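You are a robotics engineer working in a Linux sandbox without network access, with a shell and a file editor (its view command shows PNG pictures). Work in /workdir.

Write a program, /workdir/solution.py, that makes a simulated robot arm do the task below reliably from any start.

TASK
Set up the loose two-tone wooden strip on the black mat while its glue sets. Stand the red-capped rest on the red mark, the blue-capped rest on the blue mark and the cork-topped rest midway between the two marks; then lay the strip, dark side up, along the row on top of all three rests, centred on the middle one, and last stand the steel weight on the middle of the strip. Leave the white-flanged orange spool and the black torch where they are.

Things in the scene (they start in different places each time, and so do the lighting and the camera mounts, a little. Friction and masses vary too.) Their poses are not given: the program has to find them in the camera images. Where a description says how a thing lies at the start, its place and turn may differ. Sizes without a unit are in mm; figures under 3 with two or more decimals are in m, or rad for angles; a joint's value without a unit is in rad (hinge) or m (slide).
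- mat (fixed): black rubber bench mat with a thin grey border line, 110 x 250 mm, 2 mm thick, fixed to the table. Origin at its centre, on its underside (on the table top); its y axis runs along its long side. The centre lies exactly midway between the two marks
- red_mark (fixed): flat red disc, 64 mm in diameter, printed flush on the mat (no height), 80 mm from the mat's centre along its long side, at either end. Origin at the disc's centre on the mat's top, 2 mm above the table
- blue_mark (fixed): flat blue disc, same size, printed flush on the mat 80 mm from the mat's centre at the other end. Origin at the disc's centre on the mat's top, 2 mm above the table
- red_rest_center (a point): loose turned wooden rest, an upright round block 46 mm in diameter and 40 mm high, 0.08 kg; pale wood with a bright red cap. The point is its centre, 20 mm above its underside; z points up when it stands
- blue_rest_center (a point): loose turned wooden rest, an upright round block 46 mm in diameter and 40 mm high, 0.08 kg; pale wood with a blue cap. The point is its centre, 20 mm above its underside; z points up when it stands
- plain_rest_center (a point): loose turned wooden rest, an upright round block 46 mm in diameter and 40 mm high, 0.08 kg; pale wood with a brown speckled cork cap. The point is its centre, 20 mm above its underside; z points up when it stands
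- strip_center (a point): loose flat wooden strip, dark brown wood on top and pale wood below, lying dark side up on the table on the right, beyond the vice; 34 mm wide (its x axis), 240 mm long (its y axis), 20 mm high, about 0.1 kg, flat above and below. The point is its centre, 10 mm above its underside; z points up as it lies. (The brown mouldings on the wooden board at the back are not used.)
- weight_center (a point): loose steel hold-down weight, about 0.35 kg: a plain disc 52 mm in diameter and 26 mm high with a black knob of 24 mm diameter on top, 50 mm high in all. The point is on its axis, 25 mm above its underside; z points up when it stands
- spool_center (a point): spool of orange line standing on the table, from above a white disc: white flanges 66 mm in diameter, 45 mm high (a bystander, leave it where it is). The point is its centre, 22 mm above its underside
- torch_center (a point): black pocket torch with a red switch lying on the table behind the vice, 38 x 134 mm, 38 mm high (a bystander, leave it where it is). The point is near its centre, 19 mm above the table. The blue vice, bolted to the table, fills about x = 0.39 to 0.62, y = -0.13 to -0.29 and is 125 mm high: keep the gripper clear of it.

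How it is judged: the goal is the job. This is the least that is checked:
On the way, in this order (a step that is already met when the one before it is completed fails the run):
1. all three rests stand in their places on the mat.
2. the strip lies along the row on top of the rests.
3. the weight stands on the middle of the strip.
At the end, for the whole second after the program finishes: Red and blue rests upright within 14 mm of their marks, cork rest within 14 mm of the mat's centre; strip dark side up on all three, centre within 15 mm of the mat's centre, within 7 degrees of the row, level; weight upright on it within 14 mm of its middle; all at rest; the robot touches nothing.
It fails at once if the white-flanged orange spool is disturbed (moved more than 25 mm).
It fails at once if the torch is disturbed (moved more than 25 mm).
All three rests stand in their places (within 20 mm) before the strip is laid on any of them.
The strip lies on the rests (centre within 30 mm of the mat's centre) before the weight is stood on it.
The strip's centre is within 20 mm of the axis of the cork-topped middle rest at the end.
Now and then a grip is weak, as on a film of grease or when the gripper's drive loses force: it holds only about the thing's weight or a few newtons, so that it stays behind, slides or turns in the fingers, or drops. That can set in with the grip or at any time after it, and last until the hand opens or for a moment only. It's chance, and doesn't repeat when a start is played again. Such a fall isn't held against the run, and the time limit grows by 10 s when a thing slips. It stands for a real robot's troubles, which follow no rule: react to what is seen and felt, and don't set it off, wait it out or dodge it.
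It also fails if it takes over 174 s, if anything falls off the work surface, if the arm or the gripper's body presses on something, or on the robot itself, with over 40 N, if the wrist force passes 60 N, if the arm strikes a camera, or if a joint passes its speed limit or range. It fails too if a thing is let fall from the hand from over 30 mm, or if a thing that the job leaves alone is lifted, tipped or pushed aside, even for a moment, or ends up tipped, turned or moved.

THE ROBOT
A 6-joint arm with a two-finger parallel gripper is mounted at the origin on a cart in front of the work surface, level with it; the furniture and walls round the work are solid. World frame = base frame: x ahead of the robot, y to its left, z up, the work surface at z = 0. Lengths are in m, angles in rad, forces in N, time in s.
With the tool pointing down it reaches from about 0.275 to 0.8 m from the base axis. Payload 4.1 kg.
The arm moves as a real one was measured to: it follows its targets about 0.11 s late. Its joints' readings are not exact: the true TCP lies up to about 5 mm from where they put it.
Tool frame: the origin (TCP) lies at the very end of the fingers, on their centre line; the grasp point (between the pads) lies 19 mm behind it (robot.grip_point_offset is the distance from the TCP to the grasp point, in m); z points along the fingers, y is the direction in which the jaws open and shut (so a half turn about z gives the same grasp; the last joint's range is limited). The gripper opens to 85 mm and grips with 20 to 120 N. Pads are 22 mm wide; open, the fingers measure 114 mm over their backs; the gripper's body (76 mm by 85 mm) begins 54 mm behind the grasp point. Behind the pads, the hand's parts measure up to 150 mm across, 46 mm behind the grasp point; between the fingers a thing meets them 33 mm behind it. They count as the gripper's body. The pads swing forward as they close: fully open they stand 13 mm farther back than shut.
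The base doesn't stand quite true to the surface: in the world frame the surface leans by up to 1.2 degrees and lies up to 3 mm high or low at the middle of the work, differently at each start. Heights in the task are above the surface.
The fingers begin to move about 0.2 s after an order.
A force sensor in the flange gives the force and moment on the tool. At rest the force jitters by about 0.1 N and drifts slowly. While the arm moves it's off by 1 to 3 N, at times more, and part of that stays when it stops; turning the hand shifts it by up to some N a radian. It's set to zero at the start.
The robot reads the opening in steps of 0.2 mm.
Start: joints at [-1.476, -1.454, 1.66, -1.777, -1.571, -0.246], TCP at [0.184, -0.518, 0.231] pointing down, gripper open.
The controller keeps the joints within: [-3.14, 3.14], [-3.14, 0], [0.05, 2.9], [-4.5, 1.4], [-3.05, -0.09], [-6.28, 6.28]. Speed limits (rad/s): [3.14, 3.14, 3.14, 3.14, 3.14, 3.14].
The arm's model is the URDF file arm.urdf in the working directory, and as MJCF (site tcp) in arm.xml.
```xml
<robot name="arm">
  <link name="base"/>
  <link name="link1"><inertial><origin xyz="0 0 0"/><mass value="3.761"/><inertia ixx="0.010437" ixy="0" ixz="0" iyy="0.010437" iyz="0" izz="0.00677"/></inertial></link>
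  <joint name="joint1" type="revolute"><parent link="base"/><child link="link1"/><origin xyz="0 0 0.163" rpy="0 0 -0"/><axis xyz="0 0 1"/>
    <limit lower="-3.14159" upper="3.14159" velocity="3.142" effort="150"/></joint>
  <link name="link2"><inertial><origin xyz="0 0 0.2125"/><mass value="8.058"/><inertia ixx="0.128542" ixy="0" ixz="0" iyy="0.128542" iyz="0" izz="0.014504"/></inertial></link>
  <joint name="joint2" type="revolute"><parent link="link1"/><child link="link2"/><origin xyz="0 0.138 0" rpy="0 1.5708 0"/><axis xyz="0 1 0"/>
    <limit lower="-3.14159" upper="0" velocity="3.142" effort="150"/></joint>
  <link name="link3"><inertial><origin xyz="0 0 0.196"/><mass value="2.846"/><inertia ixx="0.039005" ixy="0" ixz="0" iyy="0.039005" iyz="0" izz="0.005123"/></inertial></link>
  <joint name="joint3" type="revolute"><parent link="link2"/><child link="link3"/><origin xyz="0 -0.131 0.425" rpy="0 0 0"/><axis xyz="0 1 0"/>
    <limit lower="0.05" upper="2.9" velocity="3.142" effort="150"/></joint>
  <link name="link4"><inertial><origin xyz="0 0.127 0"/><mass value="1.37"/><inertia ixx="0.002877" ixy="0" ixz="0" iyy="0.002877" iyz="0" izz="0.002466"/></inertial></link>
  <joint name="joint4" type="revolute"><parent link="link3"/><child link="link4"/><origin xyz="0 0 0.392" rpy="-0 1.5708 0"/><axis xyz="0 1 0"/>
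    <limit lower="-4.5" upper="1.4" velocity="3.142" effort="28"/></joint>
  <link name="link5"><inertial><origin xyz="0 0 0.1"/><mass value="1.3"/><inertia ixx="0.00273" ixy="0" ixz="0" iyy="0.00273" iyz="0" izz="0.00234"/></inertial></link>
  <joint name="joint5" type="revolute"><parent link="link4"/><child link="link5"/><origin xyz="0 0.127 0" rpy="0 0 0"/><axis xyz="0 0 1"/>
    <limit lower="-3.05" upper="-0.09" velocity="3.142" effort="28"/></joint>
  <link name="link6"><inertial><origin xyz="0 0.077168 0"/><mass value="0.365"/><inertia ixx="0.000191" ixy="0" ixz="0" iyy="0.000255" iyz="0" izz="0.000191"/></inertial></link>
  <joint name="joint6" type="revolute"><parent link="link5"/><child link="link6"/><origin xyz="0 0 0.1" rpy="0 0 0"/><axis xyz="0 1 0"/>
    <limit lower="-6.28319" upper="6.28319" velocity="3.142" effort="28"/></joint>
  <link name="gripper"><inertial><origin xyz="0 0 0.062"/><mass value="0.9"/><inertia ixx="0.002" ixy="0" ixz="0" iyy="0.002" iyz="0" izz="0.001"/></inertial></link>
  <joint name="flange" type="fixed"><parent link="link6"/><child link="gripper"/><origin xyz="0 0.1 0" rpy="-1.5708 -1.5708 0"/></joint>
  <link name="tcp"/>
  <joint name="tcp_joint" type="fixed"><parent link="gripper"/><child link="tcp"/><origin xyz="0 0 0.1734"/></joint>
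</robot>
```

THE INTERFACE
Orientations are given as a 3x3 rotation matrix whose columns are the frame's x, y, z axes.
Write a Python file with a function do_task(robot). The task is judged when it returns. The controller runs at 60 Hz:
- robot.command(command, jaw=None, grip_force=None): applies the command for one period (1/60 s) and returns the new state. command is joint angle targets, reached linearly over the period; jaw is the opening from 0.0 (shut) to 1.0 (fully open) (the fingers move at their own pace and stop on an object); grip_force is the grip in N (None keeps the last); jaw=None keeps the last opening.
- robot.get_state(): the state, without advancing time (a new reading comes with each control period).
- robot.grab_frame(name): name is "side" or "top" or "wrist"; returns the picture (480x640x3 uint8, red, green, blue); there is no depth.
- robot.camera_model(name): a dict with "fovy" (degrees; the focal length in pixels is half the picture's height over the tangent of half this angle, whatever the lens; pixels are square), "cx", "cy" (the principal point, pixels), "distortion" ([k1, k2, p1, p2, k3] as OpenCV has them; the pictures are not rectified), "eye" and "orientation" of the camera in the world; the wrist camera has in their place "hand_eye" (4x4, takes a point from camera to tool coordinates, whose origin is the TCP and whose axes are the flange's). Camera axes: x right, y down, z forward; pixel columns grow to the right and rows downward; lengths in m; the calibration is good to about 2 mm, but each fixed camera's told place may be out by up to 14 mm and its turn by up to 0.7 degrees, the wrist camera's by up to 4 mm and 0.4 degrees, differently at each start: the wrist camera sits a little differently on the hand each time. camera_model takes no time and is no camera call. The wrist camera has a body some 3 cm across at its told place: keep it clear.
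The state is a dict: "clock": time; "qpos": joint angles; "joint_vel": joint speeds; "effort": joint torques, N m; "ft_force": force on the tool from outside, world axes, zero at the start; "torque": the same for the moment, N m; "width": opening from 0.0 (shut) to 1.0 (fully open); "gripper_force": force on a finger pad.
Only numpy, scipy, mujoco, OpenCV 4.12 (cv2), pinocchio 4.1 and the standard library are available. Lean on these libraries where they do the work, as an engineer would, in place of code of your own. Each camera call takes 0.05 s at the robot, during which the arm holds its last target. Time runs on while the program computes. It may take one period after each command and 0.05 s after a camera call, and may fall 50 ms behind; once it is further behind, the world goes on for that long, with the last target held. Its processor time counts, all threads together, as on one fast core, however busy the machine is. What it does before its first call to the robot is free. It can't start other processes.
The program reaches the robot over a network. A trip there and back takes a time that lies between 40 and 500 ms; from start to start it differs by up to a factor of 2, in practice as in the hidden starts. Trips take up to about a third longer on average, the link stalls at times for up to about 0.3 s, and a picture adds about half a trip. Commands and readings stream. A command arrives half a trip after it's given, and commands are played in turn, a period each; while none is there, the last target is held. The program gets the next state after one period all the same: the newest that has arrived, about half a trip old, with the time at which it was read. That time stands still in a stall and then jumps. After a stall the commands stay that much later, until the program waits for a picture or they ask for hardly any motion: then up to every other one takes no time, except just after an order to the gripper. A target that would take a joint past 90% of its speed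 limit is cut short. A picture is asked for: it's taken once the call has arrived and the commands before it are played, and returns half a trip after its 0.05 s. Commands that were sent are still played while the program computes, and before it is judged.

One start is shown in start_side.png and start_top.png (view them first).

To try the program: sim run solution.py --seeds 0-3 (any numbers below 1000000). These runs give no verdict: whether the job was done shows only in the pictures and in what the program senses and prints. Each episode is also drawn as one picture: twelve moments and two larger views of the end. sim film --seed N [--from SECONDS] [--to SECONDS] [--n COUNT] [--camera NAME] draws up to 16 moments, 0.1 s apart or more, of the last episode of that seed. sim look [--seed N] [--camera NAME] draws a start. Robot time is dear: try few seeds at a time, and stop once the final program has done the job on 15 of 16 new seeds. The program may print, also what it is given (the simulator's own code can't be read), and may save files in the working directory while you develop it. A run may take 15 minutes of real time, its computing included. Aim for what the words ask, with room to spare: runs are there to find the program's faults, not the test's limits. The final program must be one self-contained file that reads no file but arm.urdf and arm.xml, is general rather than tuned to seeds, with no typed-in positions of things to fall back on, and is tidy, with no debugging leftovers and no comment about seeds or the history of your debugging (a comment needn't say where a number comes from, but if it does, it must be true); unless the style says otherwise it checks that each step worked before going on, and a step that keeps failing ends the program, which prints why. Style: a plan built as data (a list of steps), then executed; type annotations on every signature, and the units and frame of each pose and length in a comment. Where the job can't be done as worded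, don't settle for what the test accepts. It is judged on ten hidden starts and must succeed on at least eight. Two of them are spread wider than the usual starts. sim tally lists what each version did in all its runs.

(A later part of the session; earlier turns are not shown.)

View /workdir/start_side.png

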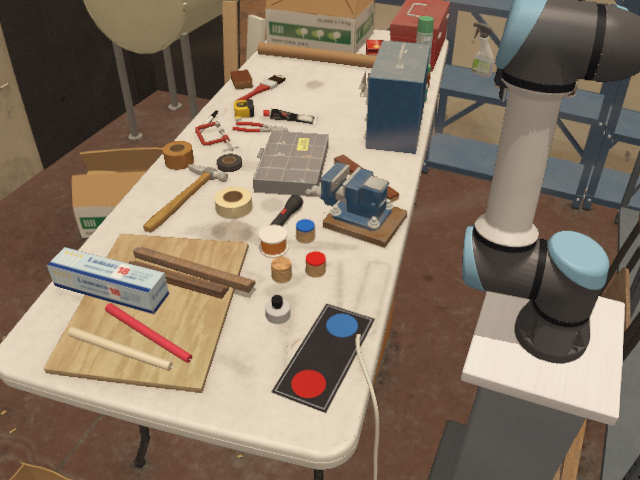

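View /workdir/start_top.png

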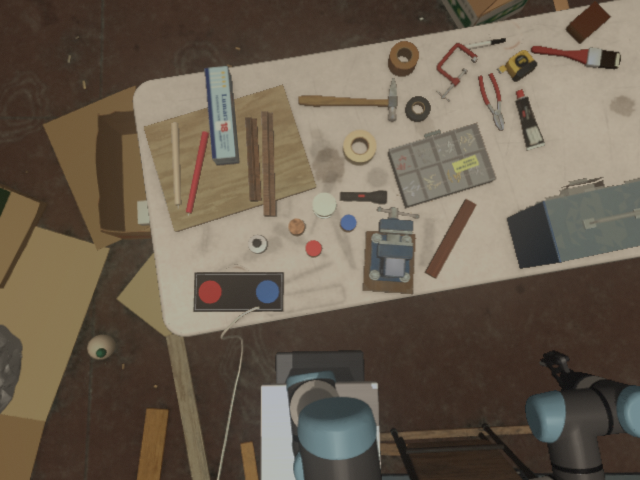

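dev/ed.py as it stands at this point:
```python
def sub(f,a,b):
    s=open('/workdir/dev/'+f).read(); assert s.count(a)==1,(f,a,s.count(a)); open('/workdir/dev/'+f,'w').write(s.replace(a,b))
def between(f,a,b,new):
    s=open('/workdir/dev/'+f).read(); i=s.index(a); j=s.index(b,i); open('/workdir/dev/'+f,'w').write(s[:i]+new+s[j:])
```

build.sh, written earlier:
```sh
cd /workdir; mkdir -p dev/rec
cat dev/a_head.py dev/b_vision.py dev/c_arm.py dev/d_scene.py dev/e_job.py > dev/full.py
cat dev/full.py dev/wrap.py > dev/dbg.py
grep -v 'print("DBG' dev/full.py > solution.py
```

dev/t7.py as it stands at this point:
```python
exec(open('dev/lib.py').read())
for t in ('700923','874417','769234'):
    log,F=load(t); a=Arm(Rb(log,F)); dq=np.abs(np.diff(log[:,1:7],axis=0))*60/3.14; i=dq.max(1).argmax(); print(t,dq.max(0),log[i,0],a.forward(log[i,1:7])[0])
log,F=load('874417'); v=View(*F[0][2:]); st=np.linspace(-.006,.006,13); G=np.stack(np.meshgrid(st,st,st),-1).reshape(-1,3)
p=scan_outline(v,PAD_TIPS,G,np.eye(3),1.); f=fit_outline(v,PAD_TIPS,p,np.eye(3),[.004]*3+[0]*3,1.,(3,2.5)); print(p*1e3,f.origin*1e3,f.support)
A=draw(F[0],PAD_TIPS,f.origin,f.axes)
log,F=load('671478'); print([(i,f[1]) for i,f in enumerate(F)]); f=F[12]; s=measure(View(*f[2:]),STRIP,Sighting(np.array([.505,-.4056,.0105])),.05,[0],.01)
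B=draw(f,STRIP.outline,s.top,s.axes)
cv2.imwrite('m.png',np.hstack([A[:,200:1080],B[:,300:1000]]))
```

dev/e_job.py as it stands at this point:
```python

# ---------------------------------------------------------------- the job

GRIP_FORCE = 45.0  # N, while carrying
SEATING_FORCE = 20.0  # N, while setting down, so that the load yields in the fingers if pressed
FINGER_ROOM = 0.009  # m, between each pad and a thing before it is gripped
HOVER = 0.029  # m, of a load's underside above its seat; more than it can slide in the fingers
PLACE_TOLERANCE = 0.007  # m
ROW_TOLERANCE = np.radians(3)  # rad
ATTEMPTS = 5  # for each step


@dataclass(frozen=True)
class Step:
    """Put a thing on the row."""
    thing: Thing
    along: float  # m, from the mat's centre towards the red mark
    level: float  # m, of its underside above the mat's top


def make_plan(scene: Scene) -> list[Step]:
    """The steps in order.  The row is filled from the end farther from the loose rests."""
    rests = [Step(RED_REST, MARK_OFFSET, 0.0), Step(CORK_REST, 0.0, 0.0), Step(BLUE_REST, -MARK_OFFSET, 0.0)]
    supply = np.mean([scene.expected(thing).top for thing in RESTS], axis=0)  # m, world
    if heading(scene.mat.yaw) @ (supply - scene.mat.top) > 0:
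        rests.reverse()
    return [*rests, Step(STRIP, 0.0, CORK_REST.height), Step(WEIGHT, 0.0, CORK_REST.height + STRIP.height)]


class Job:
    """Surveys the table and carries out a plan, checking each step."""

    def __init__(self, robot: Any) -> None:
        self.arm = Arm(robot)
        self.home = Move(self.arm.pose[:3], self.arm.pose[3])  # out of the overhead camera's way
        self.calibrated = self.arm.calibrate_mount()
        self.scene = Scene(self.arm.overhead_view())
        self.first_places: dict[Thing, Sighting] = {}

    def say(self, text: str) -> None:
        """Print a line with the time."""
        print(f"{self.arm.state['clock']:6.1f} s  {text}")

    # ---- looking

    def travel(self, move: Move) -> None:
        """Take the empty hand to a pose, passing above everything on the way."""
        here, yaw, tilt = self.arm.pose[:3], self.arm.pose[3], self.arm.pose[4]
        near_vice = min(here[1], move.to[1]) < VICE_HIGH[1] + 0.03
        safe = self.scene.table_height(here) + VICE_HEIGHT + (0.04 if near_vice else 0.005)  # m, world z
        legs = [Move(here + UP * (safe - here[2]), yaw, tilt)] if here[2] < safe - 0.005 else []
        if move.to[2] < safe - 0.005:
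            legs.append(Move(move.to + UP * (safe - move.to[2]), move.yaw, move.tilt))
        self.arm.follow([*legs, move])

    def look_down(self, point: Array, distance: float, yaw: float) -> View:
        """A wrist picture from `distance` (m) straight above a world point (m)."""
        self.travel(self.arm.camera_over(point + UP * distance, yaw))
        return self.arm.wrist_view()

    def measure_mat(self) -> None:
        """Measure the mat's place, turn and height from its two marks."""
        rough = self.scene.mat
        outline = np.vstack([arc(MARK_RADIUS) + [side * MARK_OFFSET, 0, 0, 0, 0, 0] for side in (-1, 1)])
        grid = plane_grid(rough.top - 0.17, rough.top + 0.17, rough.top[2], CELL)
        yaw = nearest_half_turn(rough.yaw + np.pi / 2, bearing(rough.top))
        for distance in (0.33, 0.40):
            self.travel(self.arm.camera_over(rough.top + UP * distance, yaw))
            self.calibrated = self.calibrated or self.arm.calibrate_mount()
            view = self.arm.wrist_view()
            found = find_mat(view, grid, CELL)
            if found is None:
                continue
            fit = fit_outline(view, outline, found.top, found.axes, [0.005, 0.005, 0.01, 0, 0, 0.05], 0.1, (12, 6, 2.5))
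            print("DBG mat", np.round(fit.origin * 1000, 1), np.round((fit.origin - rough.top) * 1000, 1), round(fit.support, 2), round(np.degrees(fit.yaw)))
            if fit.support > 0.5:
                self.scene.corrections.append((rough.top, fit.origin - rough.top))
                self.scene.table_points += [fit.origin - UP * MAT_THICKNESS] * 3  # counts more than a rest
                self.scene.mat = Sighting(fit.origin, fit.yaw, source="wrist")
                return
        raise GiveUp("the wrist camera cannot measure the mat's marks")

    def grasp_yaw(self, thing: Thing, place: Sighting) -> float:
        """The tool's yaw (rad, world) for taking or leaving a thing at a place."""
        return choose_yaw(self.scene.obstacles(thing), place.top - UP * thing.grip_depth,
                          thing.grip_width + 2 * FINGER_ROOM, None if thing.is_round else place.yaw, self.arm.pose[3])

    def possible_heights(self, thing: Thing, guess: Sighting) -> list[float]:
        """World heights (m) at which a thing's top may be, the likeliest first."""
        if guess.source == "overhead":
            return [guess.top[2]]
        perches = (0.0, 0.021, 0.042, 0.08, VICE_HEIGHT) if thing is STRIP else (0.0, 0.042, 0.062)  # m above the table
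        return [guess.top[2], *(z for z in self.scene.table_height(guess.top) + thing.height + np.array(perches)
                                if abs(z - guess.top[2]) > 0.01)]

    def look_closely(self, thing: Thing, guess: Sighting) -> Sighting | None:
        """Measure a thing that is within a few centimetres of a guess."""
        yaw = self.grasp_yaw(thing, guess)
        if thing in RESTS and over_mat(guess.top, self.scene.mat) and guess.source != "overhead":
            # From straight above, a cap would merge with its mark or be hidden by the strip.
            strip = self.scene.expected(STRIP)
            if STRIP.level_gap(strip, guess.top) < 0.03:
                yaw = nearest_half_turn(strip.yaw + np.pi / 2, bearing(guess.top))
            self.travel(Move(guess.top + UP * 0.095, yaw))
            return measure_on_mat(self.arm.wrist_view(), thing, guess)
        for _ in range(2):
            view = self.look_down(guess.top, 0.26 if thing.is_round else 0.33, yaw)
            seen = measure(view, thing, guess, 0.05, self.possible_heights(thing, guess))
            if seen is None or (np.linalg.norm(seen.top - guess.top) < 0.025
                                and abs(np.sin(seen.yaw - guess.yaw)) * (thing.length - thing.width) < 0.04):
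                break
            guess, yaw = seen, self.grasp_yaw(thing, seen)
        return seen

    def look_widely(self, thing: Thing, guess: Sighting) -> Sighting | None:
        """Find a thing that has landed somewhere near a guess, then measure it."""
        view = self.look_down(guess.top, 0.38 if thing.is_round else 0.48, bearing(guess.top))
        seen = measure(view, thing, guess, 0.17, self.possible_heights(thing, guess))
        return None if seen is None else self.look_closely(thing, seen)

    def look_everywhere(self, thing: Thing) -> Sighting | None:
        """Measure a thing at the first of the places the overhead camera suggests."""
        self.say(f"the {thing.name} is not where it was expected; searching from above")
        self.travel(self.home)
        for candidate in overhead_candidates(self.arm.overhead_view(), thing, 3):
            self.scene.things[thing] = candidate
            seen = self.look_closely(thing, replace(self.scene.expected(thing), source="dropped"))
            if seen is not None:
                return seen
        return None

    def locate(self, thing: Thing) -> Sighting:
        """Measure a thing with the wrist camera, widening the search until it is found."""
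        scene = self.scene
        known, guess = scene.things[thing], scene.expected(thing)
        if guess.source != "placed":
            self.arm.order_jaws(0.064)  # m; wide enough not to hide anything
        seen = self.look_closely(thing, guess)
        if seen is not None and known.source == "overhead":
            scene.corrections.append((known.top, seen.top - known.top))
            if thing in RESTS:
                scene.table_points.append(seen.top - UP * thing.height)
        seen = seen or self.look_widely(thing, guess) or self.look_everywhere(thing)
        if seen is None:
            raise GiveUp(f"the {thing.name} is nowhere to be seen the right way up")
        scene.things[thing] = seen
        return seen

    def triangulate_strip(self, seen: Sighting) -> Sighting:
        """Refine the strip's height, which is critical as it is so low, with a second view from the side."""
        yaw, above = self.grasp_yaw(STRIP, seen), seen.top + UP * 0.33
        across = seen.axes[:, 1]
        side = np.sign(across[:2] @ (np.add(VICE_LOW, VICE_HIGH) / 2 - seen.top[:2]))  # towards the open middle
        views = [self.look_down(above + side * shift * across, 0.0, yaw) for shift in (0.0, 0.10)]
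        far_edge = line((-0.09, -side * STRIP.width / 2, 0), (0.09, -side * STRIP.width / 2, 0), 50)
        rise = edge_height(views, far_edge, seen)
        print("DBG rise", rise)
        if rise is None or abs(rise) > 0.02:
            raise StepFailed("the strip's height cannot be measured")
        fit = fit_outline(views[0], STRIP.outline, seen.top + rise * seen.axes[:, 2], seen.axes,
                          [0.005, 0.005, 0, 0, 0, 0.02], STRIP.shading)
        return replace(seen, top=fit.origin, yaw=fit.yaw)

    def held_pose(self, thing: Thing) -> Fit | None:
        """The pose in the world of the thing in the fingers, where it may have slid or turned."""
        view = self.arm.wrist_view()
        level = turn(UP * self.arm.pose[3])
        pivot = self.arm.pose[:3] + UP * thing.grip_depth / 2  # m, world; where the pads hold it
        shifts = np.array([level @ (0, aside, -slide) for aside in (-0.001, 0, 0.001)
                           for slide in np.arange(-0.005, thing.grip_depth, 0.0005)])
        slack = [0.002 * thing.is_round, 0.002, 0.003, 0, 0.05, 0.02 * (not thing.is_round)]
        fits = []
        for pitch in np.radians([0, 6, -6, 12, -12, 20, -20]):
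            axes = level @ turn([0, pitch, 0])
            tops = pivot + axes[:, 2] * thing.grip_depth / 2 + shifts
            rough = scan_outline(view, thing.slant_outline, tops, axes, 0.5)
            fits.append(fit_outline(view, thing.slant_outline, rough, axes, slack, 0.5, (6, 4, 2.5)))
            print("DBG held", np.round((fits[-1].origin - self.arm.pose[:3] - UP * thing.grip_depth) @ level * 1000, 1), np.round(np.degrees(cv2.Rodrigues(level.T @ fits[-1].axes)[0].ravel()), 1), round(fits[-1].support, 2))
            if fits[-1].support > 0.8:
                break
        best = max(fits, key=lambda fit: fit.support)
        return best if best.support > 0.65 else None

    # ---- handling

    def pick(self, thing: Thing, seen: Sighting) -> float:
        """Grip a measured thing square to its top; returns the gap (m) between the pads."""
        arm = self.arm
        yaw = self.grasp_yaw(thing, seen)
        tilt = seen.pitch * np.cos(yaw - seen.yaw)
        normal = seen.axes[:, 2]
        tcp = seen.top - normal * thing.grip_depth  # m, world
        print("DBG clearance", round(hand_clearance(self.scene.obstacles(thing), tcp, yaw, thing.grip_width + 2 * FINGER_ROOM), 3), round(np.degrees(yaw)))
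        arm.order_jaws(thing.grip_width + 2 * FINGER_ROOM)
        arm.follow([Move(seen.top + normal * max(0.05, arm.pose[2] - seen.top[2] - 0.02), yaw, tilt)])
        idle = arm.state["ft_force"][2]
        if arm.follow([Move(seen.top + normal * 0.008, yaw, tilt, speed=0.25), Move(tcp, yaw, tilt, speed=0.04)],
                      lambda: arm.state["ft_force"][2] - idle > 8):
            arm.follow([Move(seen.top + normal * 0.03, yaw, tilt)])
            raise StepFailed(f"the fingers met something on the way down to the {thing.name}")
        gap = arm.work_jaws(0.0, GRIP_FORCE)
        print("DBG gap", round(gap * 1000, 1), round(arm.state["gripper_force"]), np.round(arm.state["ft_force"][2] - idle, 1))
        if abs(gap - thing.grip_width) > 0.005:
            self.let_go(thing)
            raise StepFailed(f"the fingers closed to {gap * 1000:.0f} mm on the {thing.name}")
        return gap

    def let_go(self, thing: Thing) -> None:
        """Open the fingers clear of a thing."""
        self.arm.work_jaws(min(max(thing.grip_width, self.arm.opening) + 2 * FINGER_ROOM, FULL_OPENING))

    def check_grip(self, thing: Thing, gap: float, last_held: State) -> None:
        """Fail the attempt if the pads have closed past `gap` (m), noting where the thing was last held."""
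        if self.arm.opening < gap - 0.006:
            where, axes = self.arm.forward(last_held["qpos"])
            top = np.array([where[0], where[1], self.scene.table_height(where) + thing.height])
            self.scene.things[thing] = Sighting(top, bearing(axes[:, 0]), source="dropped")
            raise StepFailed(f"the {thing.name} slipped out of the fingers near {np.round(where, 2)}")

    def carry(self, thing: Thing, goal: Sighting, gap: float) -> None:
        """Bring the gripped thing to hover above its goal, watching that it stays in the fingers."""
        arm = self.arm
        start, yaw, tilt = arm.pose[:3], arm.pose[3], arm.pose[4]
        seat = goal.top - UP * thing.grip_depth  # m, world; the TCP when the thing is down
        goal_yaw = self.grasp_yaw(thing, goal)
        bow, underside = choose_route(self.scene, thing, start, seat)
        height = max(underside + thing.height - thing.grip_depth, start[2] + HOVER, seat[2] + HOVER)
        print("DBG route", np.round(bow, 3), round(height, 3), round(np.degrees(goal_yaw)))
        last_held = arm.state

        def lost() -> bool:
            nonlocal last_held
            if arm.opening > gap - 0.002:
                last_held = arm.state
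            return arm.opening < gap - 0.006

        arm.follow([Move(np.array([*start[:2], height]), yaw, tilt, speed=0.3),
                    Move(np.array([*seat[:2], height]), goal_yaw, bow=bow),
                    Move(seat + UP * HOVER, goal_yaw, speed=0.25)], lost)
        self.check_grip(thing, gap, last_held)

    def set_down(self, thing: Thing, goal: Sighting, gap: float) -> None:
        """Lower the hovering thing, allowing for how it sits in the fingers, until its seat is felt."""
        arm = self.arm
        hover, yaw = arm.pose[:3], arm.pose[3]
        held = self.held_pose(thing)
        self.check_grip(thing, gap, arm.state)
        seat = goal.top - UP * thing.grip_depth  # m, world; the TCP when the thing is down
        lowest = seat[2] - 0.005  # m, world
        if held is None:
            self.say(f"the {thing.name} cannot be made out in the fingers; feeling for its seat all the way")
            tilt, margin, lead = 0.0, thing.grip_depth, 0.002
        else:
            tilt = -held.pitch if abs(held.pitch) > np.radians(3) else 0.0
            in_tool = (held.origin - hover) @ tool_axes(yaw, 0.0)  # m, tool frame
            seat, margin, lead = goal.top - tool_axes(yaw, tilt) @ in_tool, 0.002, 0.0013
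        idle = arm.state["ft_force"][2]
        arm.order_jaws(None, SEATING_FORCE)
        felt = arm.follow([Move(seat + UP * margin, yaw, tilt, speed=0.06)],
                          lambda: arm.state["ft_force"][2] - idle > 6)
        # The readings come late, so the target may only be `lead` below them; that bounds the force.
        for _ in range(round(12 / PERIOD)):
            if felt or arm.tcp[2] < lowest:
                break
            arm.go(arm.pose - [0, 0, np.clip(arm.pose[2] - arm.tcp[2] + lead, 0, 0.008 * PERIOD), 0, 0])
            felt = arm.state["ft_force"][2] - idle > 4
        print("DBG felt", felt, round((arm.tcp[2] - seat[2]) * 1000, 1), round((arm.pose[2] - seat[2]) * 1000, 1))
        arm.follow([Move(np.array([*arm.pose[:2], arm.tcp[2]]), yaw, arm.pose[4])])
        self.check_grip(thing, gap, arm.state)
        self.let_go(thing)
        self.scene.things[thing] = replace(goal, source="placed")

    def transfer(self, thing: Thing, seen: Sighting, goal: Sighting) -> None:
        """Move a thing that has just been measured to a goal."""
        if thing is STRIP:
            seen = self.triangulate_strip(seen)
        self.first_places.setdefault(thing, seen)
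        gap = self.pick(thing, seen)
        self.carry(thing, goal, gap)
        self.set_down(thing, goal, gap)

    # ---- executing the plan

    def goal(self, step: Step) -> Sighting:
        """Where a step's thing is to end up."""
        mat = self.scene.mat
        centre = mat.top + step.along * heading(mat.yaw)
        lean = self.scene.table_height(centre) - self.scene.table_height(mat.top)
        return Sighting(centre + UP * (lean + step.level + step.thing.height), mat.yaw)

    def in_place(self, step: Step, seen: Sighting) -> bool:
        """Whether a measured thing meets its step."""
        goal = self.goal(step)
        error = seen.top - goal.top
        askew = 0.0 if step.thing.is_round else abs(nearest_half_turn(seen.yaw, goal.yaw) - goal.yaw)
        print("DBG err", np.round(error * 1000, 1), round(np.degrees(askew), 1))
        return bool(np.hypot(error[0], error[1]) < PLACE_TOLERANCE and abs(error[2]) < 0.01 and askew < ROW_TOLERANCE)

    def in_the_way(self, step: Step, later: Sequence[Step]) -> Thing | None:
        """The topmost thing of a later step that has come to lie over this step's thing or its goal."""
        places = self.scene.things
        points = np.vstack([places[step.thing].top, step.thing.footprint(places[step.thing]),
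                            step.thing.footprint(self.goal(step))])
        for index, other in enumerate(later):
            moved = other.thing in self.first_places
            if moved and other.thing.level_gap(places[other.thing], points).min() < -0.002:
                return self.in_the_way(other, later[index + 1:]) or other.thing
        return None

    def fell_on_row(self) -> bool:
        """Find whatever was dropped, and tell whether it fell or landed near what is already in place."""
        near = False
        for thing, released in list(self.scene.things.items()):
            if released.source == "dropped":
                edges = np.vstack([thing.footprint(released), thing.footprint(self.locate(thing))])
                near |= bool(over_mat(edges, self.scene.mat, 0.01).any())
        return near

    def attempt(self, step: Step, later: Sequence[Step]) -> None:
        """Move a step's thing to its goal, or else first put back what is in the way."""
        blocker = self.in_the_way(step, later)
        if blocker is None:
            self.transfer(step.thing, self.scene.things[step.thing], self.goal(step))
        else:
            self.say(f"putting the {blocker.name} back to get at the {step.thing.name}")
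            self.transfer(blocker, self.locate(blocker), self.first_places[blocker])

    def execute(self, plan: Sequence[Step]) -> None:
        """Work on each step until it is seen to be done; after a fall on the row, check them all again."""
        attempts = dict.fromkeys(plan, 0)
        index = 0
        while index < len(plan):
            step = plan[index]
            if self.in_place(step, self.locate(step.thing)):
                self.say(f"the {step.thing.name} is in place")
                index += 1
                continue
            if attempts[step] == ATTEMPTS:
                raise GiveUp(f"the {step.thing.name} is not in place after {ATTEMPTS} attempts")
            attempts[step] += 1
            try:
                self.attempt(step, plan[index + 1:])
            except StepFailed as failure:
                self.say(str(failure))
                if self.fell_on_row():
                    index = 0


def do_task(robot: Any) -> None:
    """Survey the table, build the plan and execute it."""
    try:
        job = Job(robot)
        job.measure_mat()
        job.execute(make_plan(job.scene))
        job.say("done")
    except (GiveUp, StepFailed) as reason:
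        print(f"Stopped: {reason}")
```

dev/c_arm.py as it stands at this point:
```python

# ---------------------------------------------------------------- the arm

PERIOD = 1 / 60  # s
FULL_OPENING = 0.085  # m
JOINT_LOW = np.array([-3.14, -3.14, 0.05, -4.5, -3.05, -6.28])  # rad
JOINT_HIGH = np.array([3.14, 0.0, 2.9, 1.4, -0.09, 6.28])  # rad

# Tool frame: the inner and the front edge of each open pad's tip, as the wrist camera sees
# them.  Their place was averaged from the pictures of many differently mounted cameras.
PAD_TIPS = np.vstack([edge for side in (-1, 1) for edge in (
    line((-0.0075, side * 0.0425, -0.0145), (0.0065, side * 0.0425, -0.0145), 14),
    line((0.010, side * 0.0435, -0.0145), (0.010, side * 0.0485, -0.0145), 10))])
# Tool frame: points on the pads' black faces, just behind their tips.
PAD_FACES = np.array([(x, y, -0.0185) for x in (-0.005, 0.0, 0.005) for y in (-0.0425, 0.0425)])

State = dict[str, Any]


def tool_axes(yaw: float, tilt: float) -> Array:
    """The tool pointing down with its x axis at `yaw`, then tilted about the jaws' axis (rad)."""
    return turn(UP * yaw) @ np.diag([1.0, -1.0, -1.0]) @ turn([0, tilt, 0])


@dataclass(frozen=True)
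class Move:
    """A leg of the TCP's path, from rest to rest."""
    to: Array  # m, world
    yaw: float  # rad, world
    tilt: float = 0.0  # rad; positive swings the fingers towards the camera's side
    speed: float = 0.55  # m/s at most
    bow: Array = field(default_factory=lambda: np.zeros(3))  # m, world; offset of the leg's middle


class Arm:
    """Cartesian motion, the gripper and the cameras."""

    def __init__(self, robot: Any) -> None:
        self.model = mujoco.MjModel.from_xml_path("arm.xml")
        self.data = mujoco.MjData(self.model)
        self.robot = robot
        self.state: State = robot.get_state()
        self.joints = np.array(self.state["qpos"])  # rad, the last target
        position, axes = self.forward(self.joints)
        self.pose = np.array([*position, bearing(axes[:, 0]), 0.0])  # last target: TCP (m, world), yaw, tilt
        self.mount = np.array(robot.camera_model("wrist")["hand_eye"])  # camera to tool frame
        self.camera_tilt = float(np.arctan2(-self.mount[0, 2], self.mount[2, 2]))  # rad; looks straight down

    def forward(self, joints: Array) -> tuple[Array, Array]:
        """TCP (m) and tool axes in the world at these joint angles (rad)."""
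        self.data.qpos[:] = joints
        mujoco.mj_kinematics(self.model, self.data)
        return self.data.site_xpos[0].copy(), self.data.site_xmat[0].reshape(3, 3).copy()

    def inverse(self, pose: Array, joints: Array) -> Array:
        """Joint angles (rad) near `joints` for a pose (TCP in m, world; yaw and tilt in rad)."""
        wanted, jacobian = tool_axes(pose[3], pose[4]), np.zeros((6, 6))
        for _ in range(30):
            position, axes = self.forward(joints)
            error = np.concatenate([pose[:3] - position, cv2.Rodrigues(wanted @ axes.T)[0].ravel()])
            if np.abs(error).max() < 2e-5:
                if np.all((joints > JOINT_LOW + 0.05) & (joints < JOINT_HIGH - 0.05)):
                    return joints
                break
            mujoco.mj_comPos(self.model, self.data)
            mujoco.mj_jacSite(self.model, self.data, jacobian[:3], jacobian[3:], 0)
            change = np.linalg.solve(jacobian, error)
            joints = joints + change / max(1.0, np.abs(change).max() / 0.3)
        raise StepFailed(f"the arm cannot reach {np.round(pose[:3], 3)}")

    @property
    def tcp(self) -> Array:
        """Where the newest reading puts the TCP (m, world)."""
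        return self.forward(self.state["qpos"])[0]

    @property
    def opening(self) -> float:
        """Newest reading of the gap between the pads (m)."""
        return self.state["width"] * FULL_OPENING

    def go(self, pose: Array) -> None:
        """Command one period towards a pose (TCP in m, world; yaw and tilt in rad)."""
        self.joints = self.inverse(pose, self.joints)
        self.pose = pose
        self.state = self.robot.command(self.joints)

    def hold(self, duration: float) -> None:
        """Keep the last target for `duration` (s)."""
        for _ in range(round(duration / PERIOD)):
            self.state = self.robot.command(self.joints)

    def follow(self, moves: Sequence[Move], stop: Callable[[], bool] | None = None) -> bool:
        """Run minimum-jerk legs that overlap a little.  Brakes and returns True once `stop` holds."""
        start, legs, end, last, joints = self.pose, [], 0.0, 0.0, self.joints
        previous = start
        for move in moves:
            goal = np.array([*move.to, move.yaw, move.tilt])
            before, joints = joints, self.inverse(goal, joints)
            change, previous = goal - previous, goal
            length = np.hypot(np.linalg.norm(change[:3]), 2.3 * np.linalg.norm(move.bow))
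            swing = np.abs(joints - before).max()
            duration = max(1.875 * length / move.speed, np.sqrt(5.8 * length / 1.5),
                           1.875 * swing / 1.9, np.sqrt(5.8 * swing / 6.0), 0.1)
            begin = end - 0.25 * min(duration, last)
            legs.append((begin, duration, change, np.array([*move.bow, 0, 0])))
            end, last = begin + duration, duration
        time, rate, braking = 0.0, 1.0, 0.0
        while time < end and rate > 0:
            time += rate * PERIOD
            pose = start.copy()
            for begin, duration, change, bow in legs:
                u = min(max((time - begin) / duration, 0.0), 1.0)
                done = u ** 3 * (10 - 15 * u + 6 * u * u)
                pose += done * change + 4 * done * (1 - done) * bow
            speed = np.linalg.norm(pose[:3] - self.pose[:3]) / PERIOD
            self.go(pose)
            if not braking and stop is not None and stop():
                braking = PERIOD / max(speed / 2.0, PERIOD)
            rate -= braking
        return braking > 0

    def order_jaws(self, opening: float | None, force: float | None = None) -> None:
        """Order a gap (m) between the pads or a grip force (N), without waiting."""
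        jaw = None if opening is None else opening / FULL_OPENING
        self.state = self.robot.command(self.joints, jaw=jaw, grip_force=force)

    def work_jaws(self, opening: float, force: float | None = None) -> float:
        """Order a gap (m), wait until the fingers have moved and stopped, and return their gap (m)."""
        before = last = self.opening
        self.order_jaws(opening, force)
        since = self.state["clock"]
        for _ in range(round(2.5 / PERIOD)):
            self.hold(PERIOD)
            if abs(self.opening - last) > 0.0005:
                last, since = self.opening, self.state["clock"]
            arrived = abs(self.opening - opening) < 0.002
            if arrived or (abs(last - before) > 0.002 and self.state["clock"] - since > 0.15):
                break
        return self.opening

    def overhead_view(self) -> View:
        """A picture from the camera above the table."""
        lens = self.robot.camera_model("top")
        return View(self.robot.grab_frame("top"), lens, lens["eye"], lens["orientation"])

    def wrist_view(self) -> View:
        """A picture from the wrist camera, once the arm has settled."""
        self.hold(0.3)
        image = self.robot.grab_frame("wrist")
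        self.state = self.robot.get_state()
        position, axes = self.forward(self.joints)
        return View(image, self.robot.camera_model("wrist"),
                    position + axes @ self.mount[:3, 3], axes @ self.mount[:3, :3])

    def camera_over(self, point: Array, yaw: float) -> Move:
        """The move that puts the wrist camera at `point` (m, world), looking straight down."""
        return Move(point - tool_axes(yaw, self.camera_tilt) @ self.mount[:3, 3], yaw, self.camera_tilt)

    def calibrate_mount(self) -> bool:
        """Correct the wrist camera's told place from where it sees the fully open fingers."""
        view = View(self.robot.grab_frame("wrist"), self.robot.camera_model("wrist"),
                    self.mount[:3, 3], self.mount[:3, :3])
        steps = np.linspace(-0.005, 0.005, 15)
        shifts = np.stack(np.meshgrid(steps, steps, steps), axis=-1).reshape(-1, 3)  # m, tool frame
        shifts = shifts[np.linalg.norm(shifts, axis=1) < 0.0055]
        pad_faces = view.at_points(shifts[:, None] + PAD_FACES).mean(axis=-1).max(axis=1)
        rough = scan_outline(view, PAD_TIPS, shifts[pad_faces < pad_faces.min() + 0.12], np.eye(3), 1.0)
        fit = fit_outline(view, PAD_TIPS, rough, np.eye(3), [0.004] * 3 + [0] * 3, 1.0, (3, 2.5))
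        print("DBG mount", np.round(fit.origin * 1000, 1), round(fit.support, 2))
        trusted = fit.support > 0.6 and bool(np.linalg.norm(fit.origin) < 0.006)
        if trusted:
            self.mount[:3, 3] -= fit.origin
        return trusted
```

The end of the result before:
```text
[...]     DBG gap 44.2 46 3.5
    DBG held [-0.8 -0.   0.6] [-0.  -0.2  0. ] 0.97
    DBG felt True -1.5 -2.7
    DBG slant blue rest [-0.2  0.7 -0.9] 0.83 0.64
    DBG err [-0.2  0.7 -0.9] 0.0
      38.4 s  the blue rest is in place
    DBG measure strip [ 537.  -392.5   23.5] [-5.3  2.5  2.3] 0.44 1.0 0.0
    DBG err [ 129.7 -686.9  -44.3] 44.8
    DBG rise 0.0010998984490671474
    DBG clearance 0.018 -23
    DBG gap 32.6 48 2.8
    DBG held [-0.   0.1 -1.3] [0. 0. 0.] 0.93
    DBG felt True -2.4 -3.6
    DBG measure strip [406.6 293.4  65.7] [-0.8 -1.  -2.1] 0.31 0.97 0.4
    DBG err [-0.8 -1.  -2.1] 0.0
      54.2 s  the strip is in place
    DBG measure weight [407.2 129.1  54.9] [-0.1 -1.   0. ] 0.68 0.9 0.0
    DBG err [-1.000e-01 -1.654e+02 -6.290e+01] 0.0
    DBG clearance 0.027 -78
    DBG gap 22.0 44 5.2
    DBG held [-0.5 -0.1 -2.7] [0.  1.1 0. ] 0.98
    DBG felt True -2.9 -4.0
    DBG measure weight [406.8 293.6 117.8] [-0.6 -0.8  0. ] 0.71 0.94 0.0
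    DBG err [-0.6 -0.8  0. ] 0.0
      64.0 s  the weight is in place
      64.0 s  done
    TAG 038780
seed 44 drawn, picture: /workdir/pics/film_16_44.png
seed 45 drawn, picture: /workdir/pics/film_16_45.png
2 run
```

```bash
cd /workdir; cat > dev/t9.py <<'E'
exec(open('dev/lib.py').read())
import sys
rows=[]
for t in sys.argv[1:]:
    log,F=load(t); a=Arm(Rb(log,F)); im=np.full((420,1900,3),255,np.uint8); T=log[:,0]*1900/log[-1,0]
    z=np.array([a.forward(r[7:13])[0][2] for r in log])
    for k in range(0,50,10): cv2.line(im,(0,300-k*6),(1900,300-k*6),(220,220,220))
    for y,c in((300-log[:,15]*6,(0,0,255)),(300-(log[:,13])*6,(0,200,200)),(300-log[:,14]*6,(200,200,0)),(410-z*1500,(0,150,0)),(410-log[:,19]*100,(0,0,0)),(410-log[:,20]*2,(255,0,255))):
        cv2.polylines(im,[np.c_[T,y].astype(np.int32)],False,c,1)
    rows.append(im)
cv2.imwrite('m.png',np.vstack(rows))
E
python dev/t9.py 905320 038780 671478
```

View /workdir/m.png

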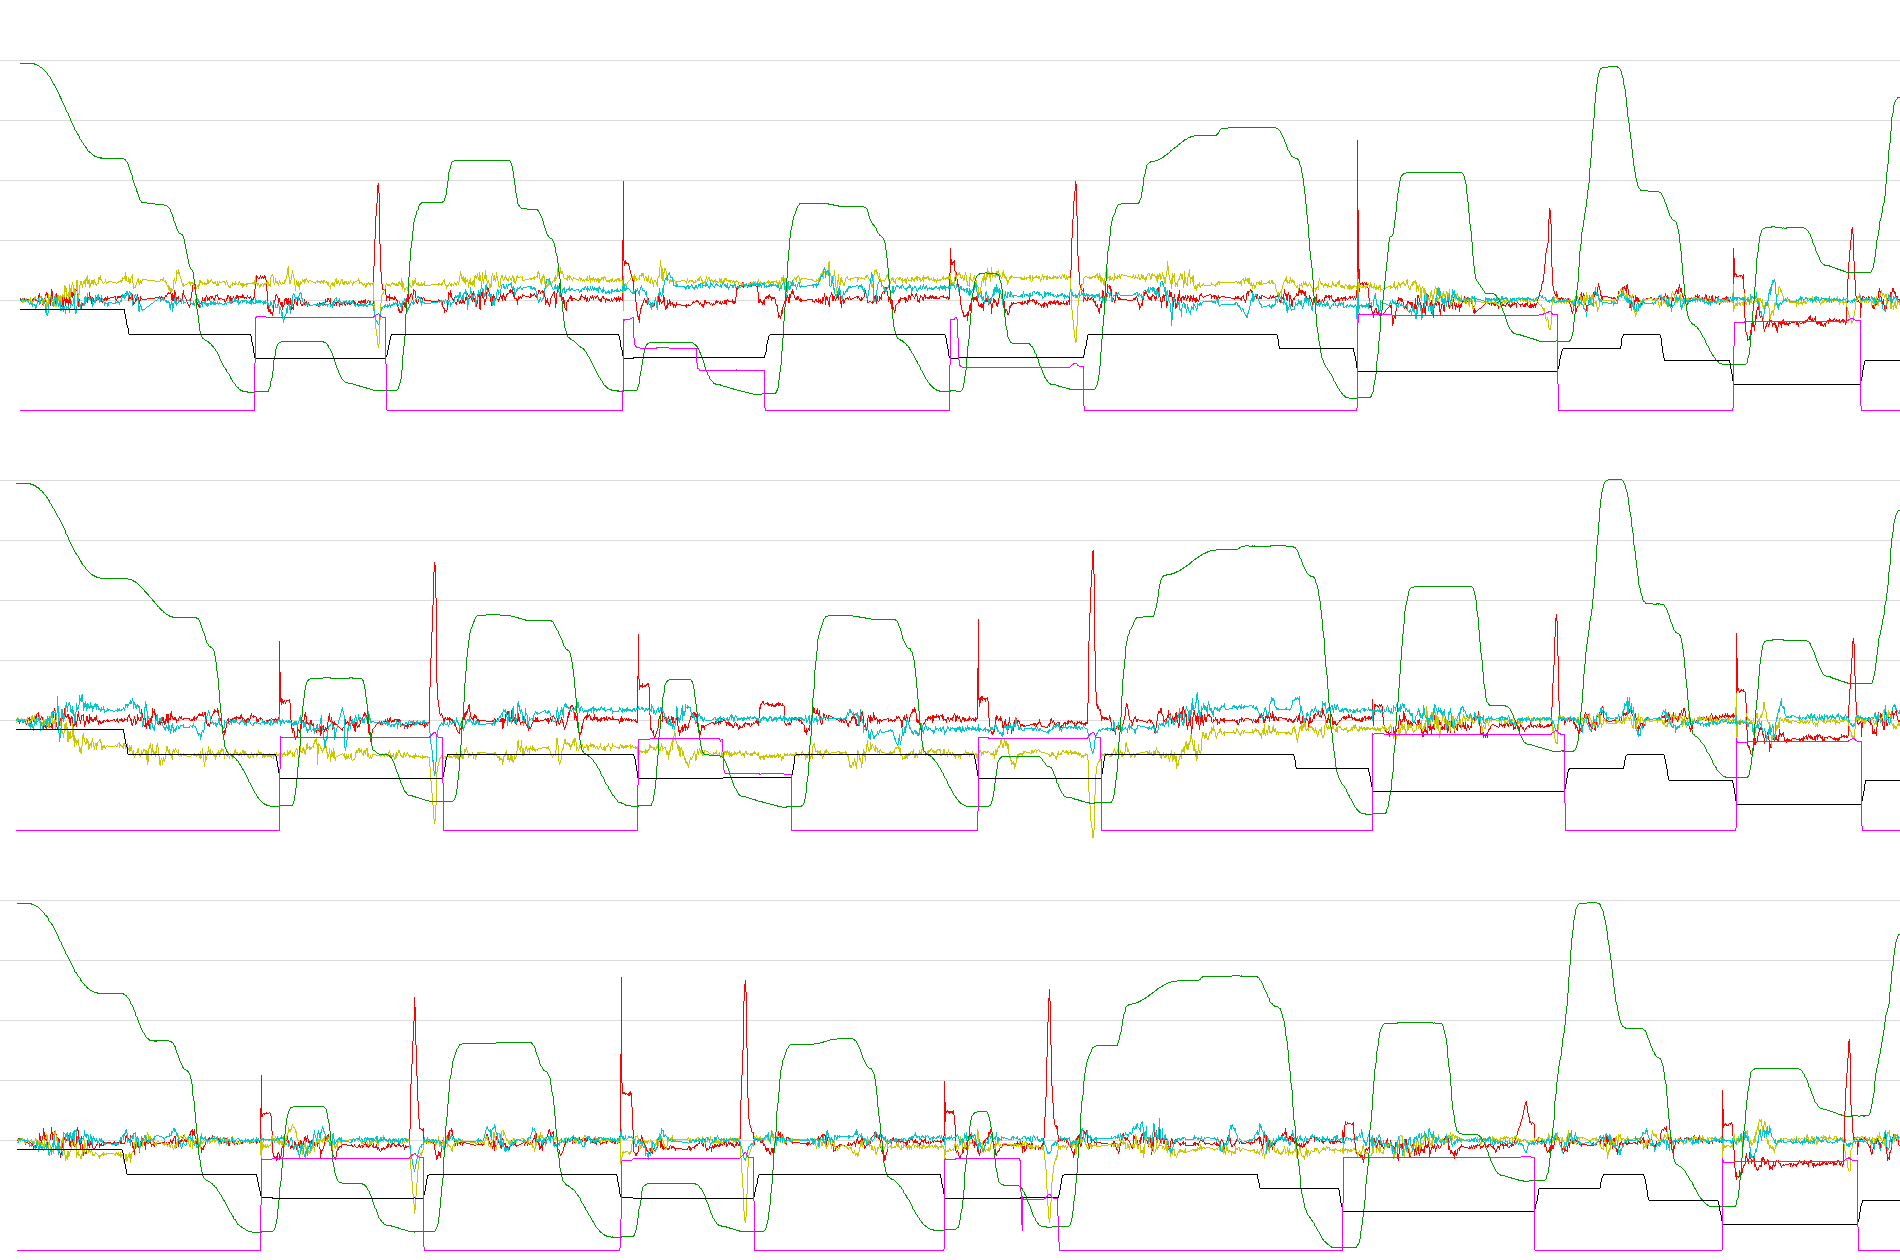

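```bash
cd /workdir/dev; python - <<'E'
from ed import *
between('e_job.py','GRIP_FORCE =','FINGER_ROOM','GRIP_FORCE = 40.0  # N\n')
sub('e_job.py','        arm.order_jaws(None, SEATING_FORCE)\n','')
sub('e_job.py','0.0, thing.grip_depth, 0.002','0.0, thing.grip_depth, 0.0015')
sub('e_job.py','0.002, 0.0013','0.0015, 0.0009')
sub('e_job.py','round(12 / PERIOD)','round(20 / PERIOD)')
sub('e_job.py','if fits[-1].support > 0.8:','if fits[-1].support > 0.74:')
between('c_arm.py','    def order_jaws','    def work_jaws','''    def order_jaws(self, opening: float, force: float | None = None) -> None:
        """Order a gap (m) between the pads, and perhaps a grip force (N), without waiting."""
        self.state = self.robot.command(self.joints, jaw=opening / FULL_OPENING, grip_force=force)

''')
E
cat > drop.py <<'E'

DROPS=eval(open('/workdir/dev/drop.txt').read())
_carry=Job.carry; _go=Arm.go; T={}
def carry(self,thing,goal,gap):
    T.clear()
    if DROPS.get(thing.name): T.update(f=DROPS[thing.name].pop(0),a=self.arm.pose[:2].copy(),b=goal.top[:2],gap=gap,n=0)
    try: _carry(self,thing,goal,gap)
    finally:
        if T and T['n']<100: self.arm.hold(.15); self.arm.order_jaws(0.)
        T.clear()
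def go(self,pose):
    _go(self,pose)
    if T and T['n']<100 and np.linalg.norm(pose[:2]-T['b'])<=(1-T['f'])*np.linalg.norm(T['a']-T['b']):
        if T['n']==0: self.order_jaws(T['gap']+.005); print('FORCED DROP',np.round(pose,3))
        T['n']+=1
        if T['n']==12: self.order_jaws(0.); T['n']=100
Job.carry=carry; Arm.go=go
E
echo 'cat dev/full.py dev/drop.py dev/wrap.py > dev/dbgdrop.py' >> build.sh; cd ..; sh dev/build.sh
echo "{'red rest':[.3],'blue rest':[.97],'cork rest':[.6],'strip':[.5],'weight':[.995]}" > dev/drop.txt; sim run dev/dbgdrop.py --seeds 7 > o.txt
echo "{'strip':[.85],'weight':[.3]}" > dev/drop.txt; sim run dev/dbgdrop.py --seeds 8 >> o.txt
echo "{'strip':[.1]}" > dev/drop.txt; sim run dev/dbgdrop.py --seeds 9 >> o.txt; grep -v -e 'DBG route' -e 'DBG gap' -e 'DBG clear' o.txt
```

```text
seed 7: ran (93.82 s, 2.68 s of it while the program computed)
  peaks (forces smoothed over 0.04 s; joint_speed as a share of its limit): {'wrist_N': 14.56, 'joint_speed': 0.62}
  printed:
    DBG mount [-0.2 -0.8 -1. ] 0.96
    DBG mat [522.4 300.3  11.9] [-1.4 -3.5  9.9] 0.98 -86
    DBG measure blue rest [420.7  73.2  40.7] [-0.4  4.2 -9.2] 0.57 1.0 0.0
    DBG err [ -95.9 -306.9  -13.8] 0.0
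    FORCED DROP [0.514 0.372 0.056 0.109 0.   ]
    DBG held [-4.1 -0.2 -9.8] [ 0.  -1.6  0. ] 0.41
    DBG held [ -3.8  -0.2 -15. ] [0.  2.6 0. ] 0.4
    DBG held [-1.6 -0.   3. ] [-0.  -6.2  0. ] 0.33
    DBG held [  4.7  -1.  -12.3] [-0.  14.5  0. ] 0.34
    DBG held [ -2.5   0.3 -27.3] [ -0. -11.   0.] 0.39
    DBG held [  3.4   0.2 -29.4] [ 0. 22. -0.] 0.68
    DBG held [ -3.8   0.1 -27.1] [ -0.  -14.1   0. ] 0.36
      10.9 s  the blue rest slipped out of the fingers near [0.52 0.38 0.06]
    DBG slant blue rest [ 1.2  0.5 -0.3] 0.82 0.53
    DBG slant blue rest [ 0.1 -0.   0.1] 0.8 0.53
    DBG err [ 1.2  0.4 -2.4] 0.0
      13.3 s  the blue rest is in place
    DBG measure cork rest [514.4  13.1  41.2] [-1.3 -2.3  0.7] 0.38 1.0 0.0
    DBG err [  -7.9 -287.1  -10.8] 0.0
    FORCED DROP [0.469 0.207 0.054 0.743 0.   ]
    DBG held [ 0.1 -0.7  1.7] [ 0.  -4.4 -0. ] 0.06
    DBG held [14.9  1.5 -6.6] [ 0.   4.7 -0. ] 0.06
    DBG held [-5.4  1.  -7.8] [ 0.  -1.5 -0. ] 0.09
    DBG held [ -0.4   0.5 -21.1] [-0.  12.9 -0. ] 0.05
    DBG held [ -2.6   0.7 -15.6] [  0.  -14.9  -0. ] 0.1
    DBG held [18.5  1.2 -5. ] [ 0.  19.6  0. ] 0.07
    DBG held [ -0.    1.5 -16.6] [ -0.  -24.7   0. ] 0.14
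      20.4 s  the cork rest slipped out of the fingers near [0.52 0.3  0.05]
    DBG slant cork rest [-15.2 -23.4  -1.5] 0.23 0.41
    DBG measure cork rest [500.6 267.3  57.3] [-21.7 -33.    7.5] 0.31 0.79 0.0
    DBG measure cork rest [500.6 267.3  57.3] [-21.7 -33.    7.5] 0.23 0.79 0.0
    DBG measure cork rest [500.6 267.3  57.3] [-21.7 -32.9   7.5] 0.14 0.79 0.0
    DBG slant cork rest [ 0.1 -0.5 -7.2] 0.7 0.4
    DBG slant blue rest [0.6 0.7 1.6] 0.68 0.56
    DBG err [ 1.8  1.1 -0.6] 0.0
      25.6 s  the blue rest is in place
    DBG slant cork rest [0.2 0.3 0.5] 0.66 0.39
    DBG err [-21.5 -33.2  -1.3] 0.0
    DBG held [-0.2 -0.  -1.6] [ 0.  -0.9 -0. ] 0.8
    DBG felt True -1.6 -2.4
    DBG slant cork rest [-0.1  0.5  0.1] 0.7 0.39
    DBG err [-0.1  0.5  0.1] 0.0
      34.7 s  the cork rest is in place
    DBG measure red rest [540.2 -82.7  41.8] [ 0.6 -1.1  3.1] 0.52 1.0 0.0
    DBG err [  12.2 -303.1   -8.4] 0.0
    FORCED DROP [0.483 0.015 0.172 1.532 0.   ]
      42.4 s  the red rest slipped out of the fingers near [0.49 0.15 0.17]
    DBG measure red rest [528.9 131.3  42.7] [ 36.4 -22.3  -2.5] 0.14 0.31 0.0
    DBG measure red rest [528.3 130.4  42.2] [ 35.8 -23.2  -3. ] 0.08 0.29 0.0
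    DBG measure red rest [517.3 199.7 101.8] [24.8 46.1 56.6] 0.54 1.0 0.0
    DBG measure red rest [524.9 213.9 119.5] [ 7.7 14.2 17.7] 0.59 1.0 0.0
    DBG slant blue rest [-0. -0. -0.] 0.72 0.55
    DBG err [ 1.8  1.1 -0.1] 0.0
      46.6 s  the blue rest is in place
    DBG slant cork rest [-0.4  0.2 -0. ] 0.65 0.39
    DBG err [-0.5  0.7  0.1] 0.0
      48.1 s  the cork rest is in place
    DBG slant red rest [ 17.9 -17.7   0.2] 0.33 0.6
    DBG measure red rest [526.3 218.1 161.7] [ 1.3  4.1 42.1] 0.53 1.0 0.0
    DBG slant red rest [23.8 11.6  2.9] 0.41 0.54
      52.2 s  the red rest is not where it was expected; searching from above
    DBG slant red rest [0.4 1.5 0.1] 0.77 0.19
    DBG err [-6.5 80.1 -0.4] 0.0
    DBG held [ 1.2 -0.  -1.8] [-0.   0.4  0. ] 0.75
    DBG felt True -0.9 -1.8
    DBG slant red rest [-1.3  0.3 -2.2] 0.74 0.18
    DBG err [-1.3  0.3 -2.2] 0.0
      67.5 s  the red rest is in place
    DBG measure strip [ 522.7 -421.9   16. ] [-4.9 -5.   3.8] 0.43 0.96 0.0
    DBG err [ 4.000e-01 -7.222e+02 -5.600e+01] 76.9
    DBG rise -0.0002455714871278198
    FORCED DROP [ 0.493 -0.058  0.153  0.749  0.   ]
      78.1 s  the strip slipped out of the fingers near [0.5  0.1  0.15]
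    DBG measure strip [444.1  97.3  40.9] [-55.7  -6.6  16.7] 0.06 0.56 4.2
      83.0 s  the strip is not where it was expected; searching from above
    DBG measure strip [751.3 335.1  49.6] [38.1 -7.1 13.2] 0.11 0.49 9.0
    DBG measure strip [737.1 321.5  39.2] [ 23.8 -20.6   2.8] 0.07 0.5 -7.0
    Stopped: the strip is nowhere to be seen the right way up
    TAG 311130
seed 7 drawn, picture: /workdir/pics/film_17_7.png
1 run
seed 8: ran (68.95 s, 0.96 s of it while the program computed)
  peaks (forces smoothed over 0.04 s; joint_speed as a share of its limit): {'wrist_N': 14.92, 'joint_speed': 0.63}
  printed:
    DBG mount [-1.  -1.1 -0.9] 0.98
    DBG mat [548.  174.    4.7] [-0.8  4.   2.7] 1.0 111
    DBG measure red rest [529.4  13.1  40.1] [ 2.7  1.6 -2.6] 0.46 1.0 0.0
    DBG err [  10.7 -235.4   -5.6] 0.0
    DBG held [-0.2  0.   0.6] [-0.   0.3  0. ] 0.99
    DBG felt False -4.4 -5.3
    DBG slant red rest [-0.6 -0.4 -2.5] 0.78 0.59
    DBG err [-0.6 -0.4 -2.5] 0.0
      15.0 s  the red rest is in place
    DBG measure cork rest [481.5 -75.7  40.3] [-0.2 -1.2  1.3] 0.38 1.0 0.0
    DBG err [ -66.4 -249.7   -4.4] 0.0
    DBG held [-0.4  0.   0.8] [ 0.  0. -0.] 0.95
    DBG felt True -1.5 -2.4
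    DBG slant cork rest [-0.4 -0.  -1.1] 0.78 0.45
    DBG err [-0.4 -0.  -1.1] 0.0
      28.8 s  the cork rest is in place
    DBG measure blue rest [465.1 167.8  39.7] [ 0.4  1.1 -3.1] 0.53 1.0 0.0
    DBG err [-112.1   68.3   -5.3] 0.0
    DBG held [0.3 0.1 0.9] [-0.   0.3 -0. ] 0.98
    DBG felt True -2.1 -3.0
    DBG slant blue rest [ 0.  -0.  -2.2] 0.8 0.57
    DBG err [ 0.  -0.  -2.2] 0.0
      40.1 s  the blue rest is in place
    DBG measure strip [ 509.1 -426.5   21.9] [-2.1 -1.1  3.3] 0.48 1.0 0.0
    DBG err [ -38.8 -600.4  -42.8] 56.3
    DBG rise -0.00025207092133035073
    FORCED DROP [ 0.52   0.089  0.16  -1.055  0.   ]
      50.6 s  the strip slipped out of the fingers near [0.54 0.16 0.16]
    DBG measure strip [535.3 157.3  62.4] [-8.  -3.6 40.3] 0.36 0.97 1.5
    DBG measure strip [535.1 157.4  62.2] [-0.2  0.1 -0.2] 0.34 1.0 1.7
    DBG slant red rest [-1.7 -0.9  0.2] 0.55 0.56
    DBG err [-2.3 -1.3 -1.1] 0.0
      54.8 s  the red rest is in place
    DBG slant cork rest [-0.1  0.2  0.2] 0.53 0.41
    DBG err [-0.5  0.1 -0.9] 0.0
      56.0 s  the cork rest is in place
    DBG slant blue rest [-1.9 -2.9  2.4] 0.5 0.47
      58.5 s  the blue rest is not where it was expected; searching from above
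    DBG measure blue rest [717.3 -48.9  23.5] [-13.7   3.8 -21.4] 0.06 0.29 0.0
    Stopped: the blue rest is nowhere to be seen the right way up
    TAG 543313
seed 8 drawn, picture: /workdir/pics/film_18_8.png
1 run
seed 9: ran (84.59 s, 1.28 s of it while the program computed)
  peaks (forces smoothed over 0.04 s; joint_speed as a share of its limit): {'wrist_N': 16.25, 'joint_speed': 0.63}
  printed:
    DBG mount [-0.1  1.8 -1. ] 0.96
    DBG mat [511.2 266.6   2.9] [-15.   -7.2   0.9] 1.0 111
    DBG measure red rest [514.9 -14.4  39.5] [ 2.4  0.3 -1.4] 0.49 1.0 0.0
    DBG err [  32.7 -355.5   -3.8] 0.0
    DBG held [-1.  -0.1  0.9] [ 0.   0.5 -0. ] 1.0
    DBG felt True -2.2 -3.0
    DBG slant red rest [-0.1 -0.  -3. ] 0.75 0.61
    DBG err [-0.1 -0.  -3. ] 0.0
      15.4 s  the red rest is in place
    DBG measure cork rest [431.4 -18.3  40.9] [1.6 1.1 1.4] 0.37 1.0 0.0
    DBG err [ -79.8 -284.9   -2. ] 0.0
    DBG held [-1.  -0.   0.4] [0.  0.5 0. ] 0.99
    DBG felt True -1.4 -2.2
    DBG slant cork rest [ 0.1  0.3 -1.8] 0.82 0.46
    DBG err [ 0.1  0.3 -1.8] 0.0
      26.6 s  the cork rest is in place
    DBG measure blue rest [463.3  99.5  39.1] [-1.9  1.  -1.6] 0.51 1.0 0.0
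    DBG err [-77.  -92.5  -3.4] 0.0
      32.0 s  the blue rest slipped out of the fingers near [0.46 0.1  0.04]
    DBG measure blue rest [466.3  98.   39. ] [ 2.8 -1.6 -1.3] 0.5 1.0 0.0
    DBG measure blue rest [466.4  98.   39.2] [ 0.  -0.1  0.1] 0.51 1.0 0.0
    DBG err [-73.9 -94.1  -3.3] 0.0
    DBG held [-1.4 -0.1  0.7] [-0.   0.2 -0. ] 1.0
    DBG felt True -1.4 -2.3
    DBG slant blue rest [-0.3  0.8 -1.4] 0.78 0.58
    DBG err [-0.3  0.8 -1.4] 0.0
      42.8 s  the blue rest is in place
    DBG measure strip [ 518.  -407.1   24. ] [ 5.5 -0.8  5.8] 0.41 1.0 0.0
    DBG err [   6.8 -673.6  -38.9] 76.7
    DBG rise -0.00014711076019674685
    FORCED DROP [ 0.507 -0.339  0.159  0.004  0.   ]
      52.9 s  the strip slipped out of the fingers near [ 0.49 -0.22  0.16]
    DBG measure strip [ 463.2 -308.2   39.3] [-29.8 -88.4  20.2] 0.33 0.81 11.3
    DBG measure strip [ 463.1 -308.1   39.6] [-29.8 -88.3  20.6] 0.29 0.81 11.4
    DBG measure strip [ 463.1 -308.    40. ] [-29.9 -88.2  21. ] 0.25 0.8 11.6
    DBG measure strip [ 462.  -306.4   47.3] [-30.9 -86.6  28.3] 0.17 0.78 4.9
    DBG measure strip [ 449.3 -296.1  140. ] [-43.7 -76.3 121. ] 0.1 0.24 -7.6
    DBG measure strip [ 468.6 -311.2   23.2] [  5.4  -3.  -16.1] 0.3 1.0 0.2
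    DBG measure strip [ 470.  -311.3   20. ] [ 1.4 -0.1 -3.1] 0.34 0.94 -0.0
    DBG err [ -41.2 -577.9  -42.8] 72.6
    DBG rise 0.003354881341208829
    DBG held [-0.  -0.1 -0.8] [-0.   0.4  0. ] 0.95
    DBG felt True -2.7 -3.4
    DBG measure strip [511.  265.9  60.8] [-0.3 -0.7 -2.1] 0.24 0.96 0.3
    DBG err [-0.3 -0.7 -2.1] 0.0
      71.5 s  the strip is in place
    DBG measure weight [606.1  88.7  49.6] [ 1.9 -0.   0. ] 0.59 0.81 0.0
    DBG err [  94.9 -177.9  -63.2] 0.0
    DBG held [-0.4 -0.  -1.3] [-0.   1.6  0. ] 1.0
    DBG felt True -2.5 -3.3
    DBG measure weight [511.2 267.2 112.9] [-0.   0.6  0. ] 0.67 0.99 0.0
    DBG err [-0.   0.6  0. ] 0.0
      83.2 s  the weight is in place
      83.2 s  done
    TAG 834477
seed 9 drawn, picture: /workdir/pics/film_19_9.png
1 run
```

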